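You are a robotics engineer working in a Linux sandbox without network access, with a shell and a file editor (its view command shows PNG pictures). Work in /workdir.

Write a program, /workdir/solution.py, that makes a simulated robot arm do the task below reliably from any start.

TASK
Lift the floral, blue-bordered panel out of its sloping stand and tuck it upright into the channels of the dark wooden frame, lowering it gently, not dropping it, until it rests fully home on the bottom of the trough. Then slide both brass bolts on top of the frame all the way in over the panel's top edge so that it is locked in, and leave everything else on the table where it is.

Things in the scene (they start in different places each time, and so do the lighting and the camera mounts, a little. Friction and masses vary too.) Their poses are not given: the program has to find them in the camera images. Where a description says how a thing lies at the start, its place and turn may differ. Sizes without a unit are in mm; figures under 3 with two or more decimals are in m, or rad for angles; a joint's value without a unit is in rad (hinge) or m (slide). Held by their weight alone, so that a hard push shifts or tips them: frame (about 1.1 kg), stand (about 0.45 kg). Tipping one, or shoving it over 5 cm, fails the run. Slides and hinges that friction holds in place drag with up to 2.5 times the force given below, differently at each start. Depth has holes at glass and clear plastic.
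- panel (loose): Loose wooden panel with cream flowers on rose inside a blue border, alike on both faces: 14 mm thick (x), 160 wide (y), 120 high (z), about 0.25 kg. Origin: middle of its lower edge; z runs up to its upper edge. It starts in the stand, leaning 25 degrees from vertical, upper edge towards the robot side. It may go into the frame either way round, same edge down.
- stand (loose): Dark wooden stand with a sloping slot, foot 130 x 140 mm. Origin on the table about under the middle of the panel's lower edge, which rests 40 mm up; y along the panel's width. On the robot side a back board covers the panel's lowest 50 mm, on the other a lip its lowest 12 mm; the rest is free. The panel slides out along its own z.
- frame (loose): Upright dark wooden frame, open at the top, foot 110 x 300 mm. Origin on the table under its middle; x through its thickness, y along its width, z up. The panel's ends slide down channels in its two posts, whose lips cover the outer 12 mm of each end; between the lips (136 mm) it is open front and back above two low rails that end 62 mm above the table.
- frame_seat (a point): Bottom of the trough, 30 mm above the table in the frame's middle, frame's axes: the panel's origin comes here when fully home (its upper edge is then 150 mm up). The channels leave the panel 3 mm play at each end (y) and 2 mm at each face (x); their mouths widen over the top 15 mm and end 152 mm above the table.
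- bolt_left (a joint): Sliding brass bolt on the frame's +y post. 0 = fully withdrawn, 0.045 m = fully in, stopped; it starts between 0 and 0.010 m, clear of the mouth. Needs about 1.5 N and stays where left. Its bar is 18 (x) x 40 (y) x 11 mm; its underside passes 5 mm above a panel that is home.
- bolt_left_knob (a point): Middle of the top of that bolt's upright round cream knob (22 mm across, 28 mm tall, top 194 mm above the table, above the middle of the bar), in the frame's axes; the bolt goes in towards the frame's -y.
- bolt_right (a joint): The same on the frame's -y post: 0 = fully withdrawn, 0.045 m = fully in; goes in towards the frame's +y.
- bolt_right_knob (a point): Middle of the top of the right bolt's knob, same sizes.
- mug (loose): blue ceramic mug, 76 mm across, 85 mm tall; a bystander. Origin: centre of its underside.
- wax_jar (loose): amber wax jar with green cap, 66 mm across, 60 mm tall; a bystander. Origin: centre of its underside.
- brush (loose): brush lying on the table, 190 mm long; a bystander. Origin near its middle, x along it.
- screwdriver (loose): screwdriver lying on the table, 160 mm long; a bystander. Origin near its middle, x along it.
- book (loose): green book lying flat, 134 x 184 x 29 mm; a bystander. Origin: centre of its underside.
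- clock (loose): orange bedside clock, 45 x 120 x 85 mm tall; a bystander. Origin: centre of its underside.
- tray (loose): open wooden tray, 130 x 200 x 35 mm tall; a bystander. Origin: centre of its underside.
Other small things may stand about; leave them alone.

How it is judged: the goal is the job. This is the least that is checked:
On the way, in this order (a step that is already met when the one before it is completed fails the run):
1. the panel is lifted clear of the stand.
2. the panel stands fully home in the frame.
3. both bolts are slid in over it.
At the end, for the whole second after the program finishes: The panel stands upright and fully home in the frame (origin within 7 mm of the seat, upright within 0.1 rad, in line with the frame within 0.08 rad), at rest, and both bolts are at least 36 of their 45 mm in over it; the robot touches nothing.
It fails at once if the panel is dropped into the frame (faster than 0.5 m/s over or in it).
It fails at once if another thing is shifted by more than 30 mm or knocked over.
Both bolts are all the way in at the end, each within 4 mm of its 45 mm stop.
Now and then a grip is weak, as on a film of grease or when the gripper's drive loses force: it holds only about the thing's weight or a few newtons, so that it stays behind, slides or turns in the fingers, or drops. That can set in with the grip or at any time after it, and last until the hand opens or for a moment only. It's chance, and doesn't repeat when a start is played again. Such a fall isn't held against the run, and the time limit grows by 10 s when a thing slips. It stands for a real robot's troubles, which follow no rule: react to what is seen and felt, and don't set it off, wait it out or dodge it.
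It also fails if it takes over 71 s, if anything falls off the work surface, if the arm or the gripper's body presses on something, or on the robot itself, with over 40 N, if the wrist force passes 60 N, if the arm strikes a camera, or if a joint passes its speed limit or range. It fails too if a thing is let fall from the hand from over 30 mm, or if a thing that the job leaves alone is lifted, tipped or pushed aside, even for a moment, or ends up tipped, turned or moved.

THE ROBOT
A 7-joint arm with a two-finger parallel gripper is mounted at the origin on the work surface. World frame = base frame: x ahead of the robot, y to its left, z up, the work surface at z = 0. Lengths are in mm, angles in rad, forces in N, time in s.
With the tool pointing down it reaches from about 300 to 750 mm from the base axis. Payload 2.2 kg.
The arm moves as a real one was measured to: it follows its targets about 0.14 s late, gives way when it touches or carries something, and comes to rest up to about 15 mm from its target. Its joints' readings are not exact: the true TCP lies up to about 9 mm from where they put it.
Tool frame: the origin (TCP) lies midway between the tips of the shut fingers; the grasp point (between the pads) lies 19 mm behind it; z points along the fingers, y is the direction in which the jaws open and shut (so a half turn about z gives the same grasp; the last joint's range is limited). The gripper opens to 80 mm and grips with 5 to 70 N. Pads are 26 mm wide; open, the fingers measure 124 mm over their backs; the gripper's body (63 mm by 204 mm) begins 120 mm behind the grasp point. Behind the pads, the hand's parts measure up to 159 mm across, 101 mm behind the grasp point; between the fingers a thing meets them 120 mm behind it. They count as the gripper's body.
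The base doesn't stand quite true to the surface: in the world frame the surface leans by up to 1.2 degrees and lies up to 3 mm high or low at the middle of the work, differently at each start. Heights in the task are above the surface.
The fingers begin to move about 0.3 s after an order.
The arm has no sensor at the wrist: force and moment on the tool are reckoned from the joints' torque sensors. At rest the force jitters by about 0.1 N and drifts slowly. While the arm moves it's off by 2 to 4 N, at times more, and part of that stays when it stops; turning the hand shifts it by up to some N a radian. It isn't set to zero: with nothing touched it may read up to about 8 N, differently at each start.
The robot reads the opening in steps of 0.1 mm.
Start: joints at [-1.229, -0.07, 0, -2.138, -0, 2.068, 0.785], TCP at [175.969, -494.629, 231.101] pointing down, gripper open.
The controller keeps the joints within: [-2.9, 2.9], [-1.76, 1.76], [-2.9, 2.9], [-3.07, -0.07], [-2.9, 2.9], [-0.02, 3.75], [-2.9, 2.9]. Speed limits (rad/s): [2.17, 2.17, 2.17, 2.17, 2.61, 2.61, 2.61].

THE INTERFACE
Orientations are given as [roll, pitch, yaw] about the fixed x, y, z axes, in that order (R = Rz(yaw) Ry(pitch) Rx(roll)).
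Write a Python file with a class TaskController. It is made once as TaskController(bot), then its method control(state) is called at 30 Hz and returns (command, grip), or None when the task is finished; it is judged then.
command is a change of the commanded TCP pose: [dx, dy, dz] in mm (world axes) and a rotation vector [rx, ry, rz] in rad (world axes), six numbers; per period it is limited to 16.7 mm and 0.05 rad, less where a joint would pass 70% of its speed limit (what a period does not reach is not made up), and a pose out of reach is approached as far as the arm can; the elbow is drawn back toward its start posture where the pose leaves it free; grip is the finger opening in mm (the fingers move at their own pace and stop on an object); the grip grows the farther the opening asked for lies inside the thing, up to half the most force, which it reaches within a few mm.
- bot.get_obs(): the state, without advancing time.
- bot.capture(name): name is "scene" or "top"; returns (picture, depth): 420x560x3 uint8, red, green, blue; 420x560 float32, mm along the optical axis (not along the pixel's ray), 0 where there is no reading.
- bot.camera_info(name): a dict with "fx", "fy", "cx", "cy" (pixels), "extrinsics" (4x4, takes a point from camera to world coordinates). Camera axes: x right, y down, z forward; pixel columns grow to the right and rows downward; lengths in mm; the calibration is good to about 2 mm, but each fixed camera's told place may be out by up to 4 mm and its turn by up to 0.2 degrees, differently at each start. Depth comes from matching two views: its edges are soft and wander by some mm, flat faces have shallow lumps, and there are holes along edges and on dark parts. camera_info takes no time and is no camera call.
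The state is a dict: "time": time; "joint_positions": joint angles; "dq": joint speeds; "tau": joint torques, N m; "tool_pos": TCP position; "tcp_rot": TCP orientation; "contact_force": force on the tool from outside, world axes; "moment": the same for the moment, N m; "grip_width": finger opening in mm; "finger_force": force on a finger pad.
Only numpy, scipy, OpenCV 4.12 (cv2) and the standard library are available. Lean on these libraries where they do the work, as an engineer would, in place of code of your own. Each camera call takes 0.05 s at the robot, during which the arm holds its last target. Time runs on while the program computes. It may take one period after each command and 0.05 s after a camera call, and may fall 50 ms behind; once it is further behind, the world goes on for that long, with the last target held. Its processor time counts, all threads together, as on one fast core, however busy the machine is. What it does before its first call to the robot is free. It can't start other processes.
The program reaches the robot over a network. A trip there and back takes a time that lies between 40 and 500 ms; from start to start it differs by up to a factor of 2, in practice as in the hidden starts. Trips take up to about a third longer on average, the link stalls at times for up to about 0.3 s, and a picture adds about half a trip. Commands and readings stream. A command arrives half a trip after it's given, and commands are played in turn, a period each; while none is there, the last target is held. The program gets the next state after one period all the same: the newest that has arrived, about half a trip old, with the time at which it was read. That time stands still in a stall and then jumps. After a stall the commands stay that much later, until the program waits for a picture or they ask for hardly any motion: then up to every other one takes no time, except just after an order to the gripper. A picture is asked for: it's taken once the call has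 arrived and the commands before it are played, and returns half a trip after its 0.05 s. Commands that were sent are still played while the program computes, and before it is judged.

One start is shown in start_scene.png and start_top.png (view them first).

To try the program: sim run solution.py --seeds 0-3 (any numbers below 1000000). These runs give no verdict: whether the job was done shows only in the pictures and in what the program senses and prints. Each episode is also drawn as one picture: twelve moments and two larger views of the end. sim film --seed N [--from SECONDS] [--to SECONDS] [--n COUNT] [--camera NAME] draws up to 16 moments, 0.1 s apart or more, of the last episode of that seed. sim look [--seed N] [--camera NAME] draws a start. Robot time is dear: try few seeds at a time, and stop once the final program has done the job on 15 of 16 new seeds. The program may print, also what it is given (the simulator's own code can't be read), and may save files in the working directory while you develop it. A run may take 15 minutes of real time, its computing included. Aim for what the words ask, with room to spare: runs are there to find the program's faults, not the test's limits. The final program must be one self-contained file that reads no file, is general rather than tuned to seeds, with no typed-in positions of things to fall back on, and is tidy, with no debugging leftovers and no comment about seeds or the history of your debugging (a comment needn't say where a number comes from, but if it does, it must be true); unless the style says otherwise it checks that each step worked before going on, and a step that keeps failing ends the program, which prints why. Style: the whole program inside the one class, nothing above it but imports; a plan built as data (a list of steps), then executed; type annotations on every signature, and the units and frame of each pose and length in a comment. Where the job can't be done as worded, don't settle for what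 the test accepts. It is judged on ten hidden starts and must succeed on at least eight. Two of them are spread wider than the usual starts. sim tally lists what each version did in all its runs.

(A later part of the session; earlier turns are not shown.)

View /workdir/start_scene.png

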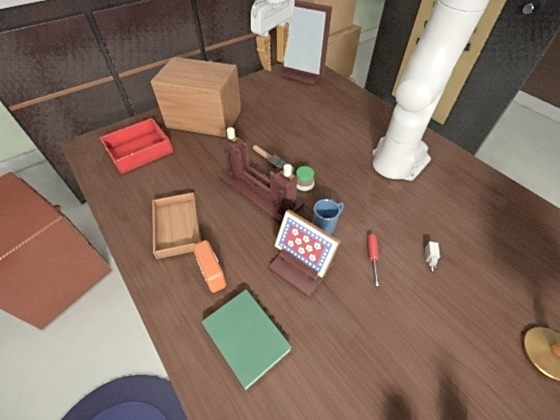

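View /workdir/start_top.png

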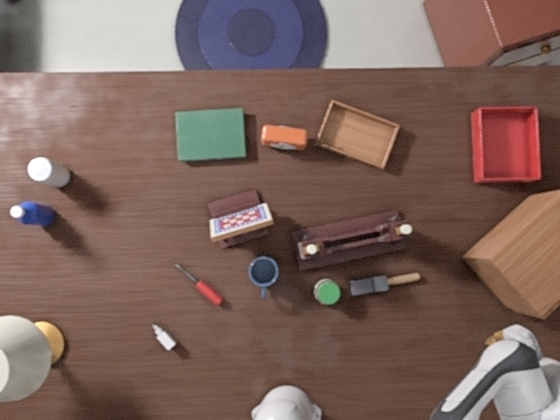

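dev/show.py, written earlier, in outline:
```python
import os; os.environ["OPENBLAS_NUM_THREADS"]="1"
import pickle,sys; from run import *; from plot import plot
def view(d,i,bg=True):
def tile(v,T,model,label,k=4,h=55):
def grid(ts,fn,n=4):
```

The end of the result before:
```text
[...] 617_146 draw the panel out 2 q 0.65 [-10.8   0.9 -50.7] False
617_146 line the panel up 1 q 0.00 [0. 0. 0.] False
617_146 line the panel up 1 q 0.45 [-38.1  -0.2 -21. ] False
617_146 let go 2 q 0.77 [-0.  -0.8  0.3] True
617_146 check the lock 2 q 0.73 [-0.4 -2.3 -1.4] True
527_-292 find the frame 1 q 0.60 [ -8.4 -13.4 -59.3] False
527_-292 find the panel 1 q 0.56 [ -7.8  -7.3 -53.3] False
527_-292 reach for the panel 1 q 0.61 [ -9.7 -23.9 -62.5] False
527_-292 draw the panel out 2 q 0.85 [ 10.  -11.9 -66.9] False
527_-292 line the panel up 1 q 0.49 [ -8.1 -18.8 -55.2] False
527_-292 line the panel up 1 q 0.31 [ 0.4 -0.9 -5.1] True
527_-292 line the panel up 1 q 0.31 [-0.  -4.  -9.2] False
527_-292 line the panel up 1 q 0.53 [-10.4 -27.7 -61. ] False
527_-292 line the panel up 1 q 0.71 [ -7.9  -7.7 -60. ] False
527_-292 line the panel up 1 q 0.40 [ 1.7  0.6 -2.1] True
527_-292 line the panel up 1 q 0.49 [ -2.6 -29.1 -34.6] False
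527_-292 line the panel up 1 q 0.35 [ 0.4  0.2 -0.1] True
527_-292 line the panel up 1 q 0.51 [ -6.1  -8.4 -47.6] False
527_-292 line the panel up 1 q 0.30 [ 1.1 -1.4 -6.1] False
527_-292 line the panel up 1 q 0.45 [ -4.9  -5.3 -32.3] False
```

```bash
cd /workdir; sim run dev/run.py --seeds 2,4,5,6 2>&1 | grep -v "^    [0-9.]* > \(find\|carry\)"
```

```text
seed 2: ran (50.88 s, 1.29 s of it while the program computed)
  peaks (forces smoothed over 0.04 s; joint_speed as a share of its limit): {'wrist_N': 10.84, 'joint_speed': 0.49}
  printed:
         knobs half gap 115.1 [ 536.3 -293.4   -4.6    0.8   -0.3  -10.2]
         foot 1.5
         search q 0.87 [ 527.2 -292.4  -12.1    1.    -0.1  -10.4] cpu 0.46
         fit panel q 0.90 [-0.2  0.   0.  -0.  -0.   2.2] cpu 0.15 view 12
    1.7 > reach for the panel
         fit fin q 0.55 [-3.   7.   0.9  0.  -0.   0. ] cpu 0.13 
    7.7 > grip the panel
    11.9 > draw the panel out
         fit panel q 0.88 [-1.4 -1.  -0.3 -0.   0.   0. ] cpu 0.16 view 34
    16.8 > line the panel up
         fit panel q 0.79 [ 7.1  2.8 -0.6  0.9 -0.2 -0.3] cpu 0.15 view 20
         corners [-22.9  81.4 195.8  34.1 -68.  191.8] shift [ 0.5  7.7 -4.4] inhand [ 0.   0.5 -5.2  0.8 -0.1 -0.2]
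    20.4 > lower the panel
         lowered [  1.3  79.   32.    2.4 -81.   32.6]
    25.2 > let go
         fit panel q 0.66 [-0.1 -1.6 -0.8  0.  -0.   0. ] cpu 0.03 view 7
    28.2 > shoot the left bolt
    36.5 > shoot the right bolt
    45.9 > check the lock
         knobs half gap 75.8 [-1.8  1.2 -0.   0.  -0.  -0.2]
         fit panel q 0.58 [-2.7 -3.4 -4.1  0.  -0.   0. ] cpu 0.08 view 7
    49.4 s: the panel is home and both bolts are in.
    saved 527_-291
seed 4: ran (72.98 s, 2.02 s of it while the program computed)
  peaks (forces smoothed over 0.04 s; joint_speed as a share of its limit): {'wrist_N': 8.28, 'joint_speed': 0.54}
  printed:
         knobs half gap 111.0 [565.3 -48.2   4.   -0.4   0.8 -10.7]
         foot -0.5
         search q 0.83 [567.3 -46.6   3.7  -0.2   0.7 -10.4] cpu 0.61
         fit panel q 0.83 [-1.6  3.9 -0.   0.  -0.   1.2] cpu 0.26 view 13
    1.5 > reach for the panel
         fit fin q 0.63 [-1.2  4.6 -6.4 -0.  -0.   0. ] cpu 0.10 
    8.5 > grip the panel
    12.7 > draw the panel out
         fit panel q 0.85 [ 0.3 -0.2  1.6 -0.  -0.  -0. ] cpu 0.21 view 38
    17.1 > line the panel up
         fit panel q 0.84 [ 5.3  2.7 -3.   0.7  0.5  0.2] cpu 0.21 view 20
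         corners [-17.4  82.  194.2  25.9 -72.1 191.8] shift [-1.6  5.8  0.9] inhand [-0.2 -1.  -5.2  0.5  0.5  0.3]
    19.9 > lower the panel
         lowered [  2.7  80.1  32.7   1.5 -79.9  32. ]
    24.5 > let go
         fit panel q 0.59 [ 0.  -2.7 -0.9  0.  -0.  -0. ] cpu 0.06 view 9
    27.1 > shoot the left bolt
    33.8 > shoot the right bolt
    41.1 > check the lock
         knobs half gap 77.6 [ 0.3 -3.2 -0.   0.  -0.  -0.1]
         fit panel q 0.69 [-0.3 -2.3 -1.8  0.  -0.  -0. ] cpu 0.06 view 9
    44.3 s: could not check the lock: the bolts are together 5.2 mm short of their stops
    44.3 > shoot the left bolt
    48.8 > shoot the right bolt
    54.9 > check the lock
         knobs half gap 77.0 [ 0.1 -2.7 -0.   0.  -0.  -0.1]
         fit panel q 0.62 [-0.3 -3.8 -2.3  0.  -0.  -0. ] cpu 0.06 view 9
    58.2 s: could not check the lock: the bolts are together 3.9 mm short of their stops
    58.2 > shoot the left bolt
    62.5 > shoot the right bolt
    68.4 > check the lock
         knobs half gap 76.9 [ 0.1 -2.6 -0.   0.  -0.  -0.1]
         fit panel q 0.66 [-0.3 -2.8 -3.   0.  -0.  -0. ] cpu 0.06 view 9
    71.5 s: could not check the lock: the bolts are together 3.8 mm short of their stops
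    Stopping: this step keeps failing.
    saved 567_-47
seed 5: ran (70.04 s, 1.77 s of it while the program computed)
  peaks (forces smoothed over 0.04 s; joint_speed as a share of its limit): {'wrist_N': 10.11, 'joint_speed': 0.59}
  printed:
         knobs half gap 115.7 [489.4 -69.7  -9.4   1.    0.  -12.5]
         foot -2.75
         search q 0.93 [488.4 -73.   -4.3   0.9   0.2 -12.1] cpu 0.59
         fit panel q 0.92 [-0.6 10.6 -0.  -0.  -0.   1.6] cpu 0.21 view 13
    1.5 > reach for the panel
         fit fin q 0.68 [-2.   5.1 -1.9  0.  -0.  -0. ] cpu 0.08 
    7.5 > grip the panel
    10.8 > draw the panel out
         fit panel q 0.92 [ 1.5  0.3  1.6  0.  -0.   0. ] cpu 0.14 view 40
    15.3 > line the panel up
         fit panel q 0.92 [6.7 2.7 2.  0.6 0.9 0.1] cpu 0.14 view 20
         corners [ -9.6  83.7 200.5  18.5 -73.8 197.9] shift [1.2 4.7 1.7] inhand [-0.4  0.3 -4.9  0.5  0.9  0.1]
    18.1 > lower the panel
         lowered [  7.1  86.4  31.1   6.6 -73.6  32. ]
    22.6 > let go
         fit panel q 0.78 [ 4.2  3.8 -1.4  0.   0.   0. ] cpu 0.05 view 11
    25.1 > shoot the left bolt
    30.8 > shoot the right bolt
    37.2 > check the lock
         knobs half gap 89.0 [ 1.7 -2.5  0.   0.   0.  -0.4]
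         fit panel q 0.78 [ 4.5 -0.2 -3.   0.   0.   0. ] cpu 0.12 view 11
    40.5 s: could not check the lock: the bolts are together 28.0 mm short of their stops
    40.5 > shoot the left bolt
    45.7 > shoot the right bolt
    52.8 > check the lock
         knobs half gap 80.2 [ 2.   4.3  0.   0.   0.  -0.5]
         fit panel q 0.81 [ 5.1  1.9 -2.6  0.   0.   0. ] cpu 0.05 view 11
    56.0 s: could not check the lock: the bolts are together 10.4 mm short of their stops
    56.0 > shoot the left bolt
    60.4 > shoot the right bolt
    65.6 > check the lock
         knobs half gap 80.2 [ 1.9  4.2 -0.   0.   0.  -0.5]
         fit panel q 0.77 [ 4.7  0.6 -3.6  0.   0.   0. ] cpu 0.07 view 11
    68.6 s: could not check the lock: the bolts are together 10.4 mm short of their stops
    Stopping: this step keeps failing.
    saved 488_-76
seed 6: ran (47.36 s, 2.24 s of it while the program computed)
  peaks (forces smoothed over 0.04 s; joint_speed as a share of its limit): {'wrist_N': 9.98, 'joint_speed': 0.54}
  printed:
         knobs half gap 115.0 [512.  215.9   9.1   0.    0.6  10.2]
         foot -3.25
         search q 0.82 [517.7 219.2   6.    0.2   0.7  10.1] cpu 0.97
         fit panel q 0.83 [-0.9 -3.   0.   0.  -0.  -0.7] cpu 0.16 view 5
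         fit panel q 0.75 [-39.1  -5.9   0.   -0.   -0.    3.2] cpu 0.16 view 22
         fit panel q 0.45 [ 5.3 28.1  0.   0.   0.   7.7] cpu 0.24 view -9
    2.0 > reach for the panel
         fit fin q 0.42 [-5.1 -1.5 -2.7 -0.   0.   0. ] cpu 0.11 
    7.2 > grip the panel
    11.1 > draw the panel out
         fit panel q 0.85 [ 2.4 -0.   0.6  0.  -0.  -0. ] cpu 0.11 view 21
    16.5 > line the panel up
         fit panel q 0.86 [-0.  -0.8  0.9 -0.1  0.7  0.3] cpu 0.22 view 31
         corners [  5.2  79.1 203.6   5.8 -80.8 202.2] shift [0.4 4.2 4. ] inhand [-0.3 -1.2 -4.5 -0.1  0.8  0.2]
         fit panel q 0.83 [-0.6 -0.1 -0.2  0.  -0.2 -0.6] cpu 0.16 view 30
         corners [  0.5  79.8 175.1  -1.3 -80.2 175.1] shift [-0.2  4.   3.8] inhand [-0.3 -1.2 -4.5 -0.1  0.6 -0.4]
    19.6 > lower the panel
         lowered [ -0.3  81.1  29.8   0.2 -78.9  29.5]
    24.6 > let go
         fit panel q 0.81 [-0.6 -0.  -0.8 -0.  -0.   0. ] cpu 0.08 view 21
    27.5 > shoot the left bolt
    34.4 > shoot the right bolt
    42.7 > check the lock
         knobs half gap 75.0 [-0.3  1.8 -0.  -0.  -0.   0.1]
         fit panel q 0.70 [-0.7  0.1 -0.9 -0.  -0.   0. ] cpu 0.09 view 21
    45.9 s: the panel is home and both bolts are in.
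    saved 518_216
seed 2 drawn, picture: /workdir/pics/film_23_2.png
seed 4 drawn, picture: /workdir/pics/film_23_4.png
seed 5 drawn, picture: /workdir/pics/film_23_5.png
seed 6 drawn, picture: /workdir/pics/film_23_6.png
4 run
```

```bash
cd /workdir; python3 dev/show.py 567_-47 17 60; cp pics/z2.png pics/z3.png; python3 dev/show.py 488_-76 17 57; cat > dev/t9.py <<'E'
from show import *
ts=[]
for key in sys.argv[1:]:
    d=pickle.load(open("data/r_%s.pkl"%key,"rb")); i=[i for i,s in enumerate(d["shots"]) if s[1]=="top"][-1]
    for j in (i,i+1): ts.append(tile(view(d,j),d["frame"]@c._pose((0,0,170)),[],key,7,62))
grid(ts,"pics/z.png",2)
E
python3 dev/t9.py 567_-47 488_-76
```

View /workdir/pics/z3.png

View /workdir/pics/z2.png

View /workdir/pics/z.png

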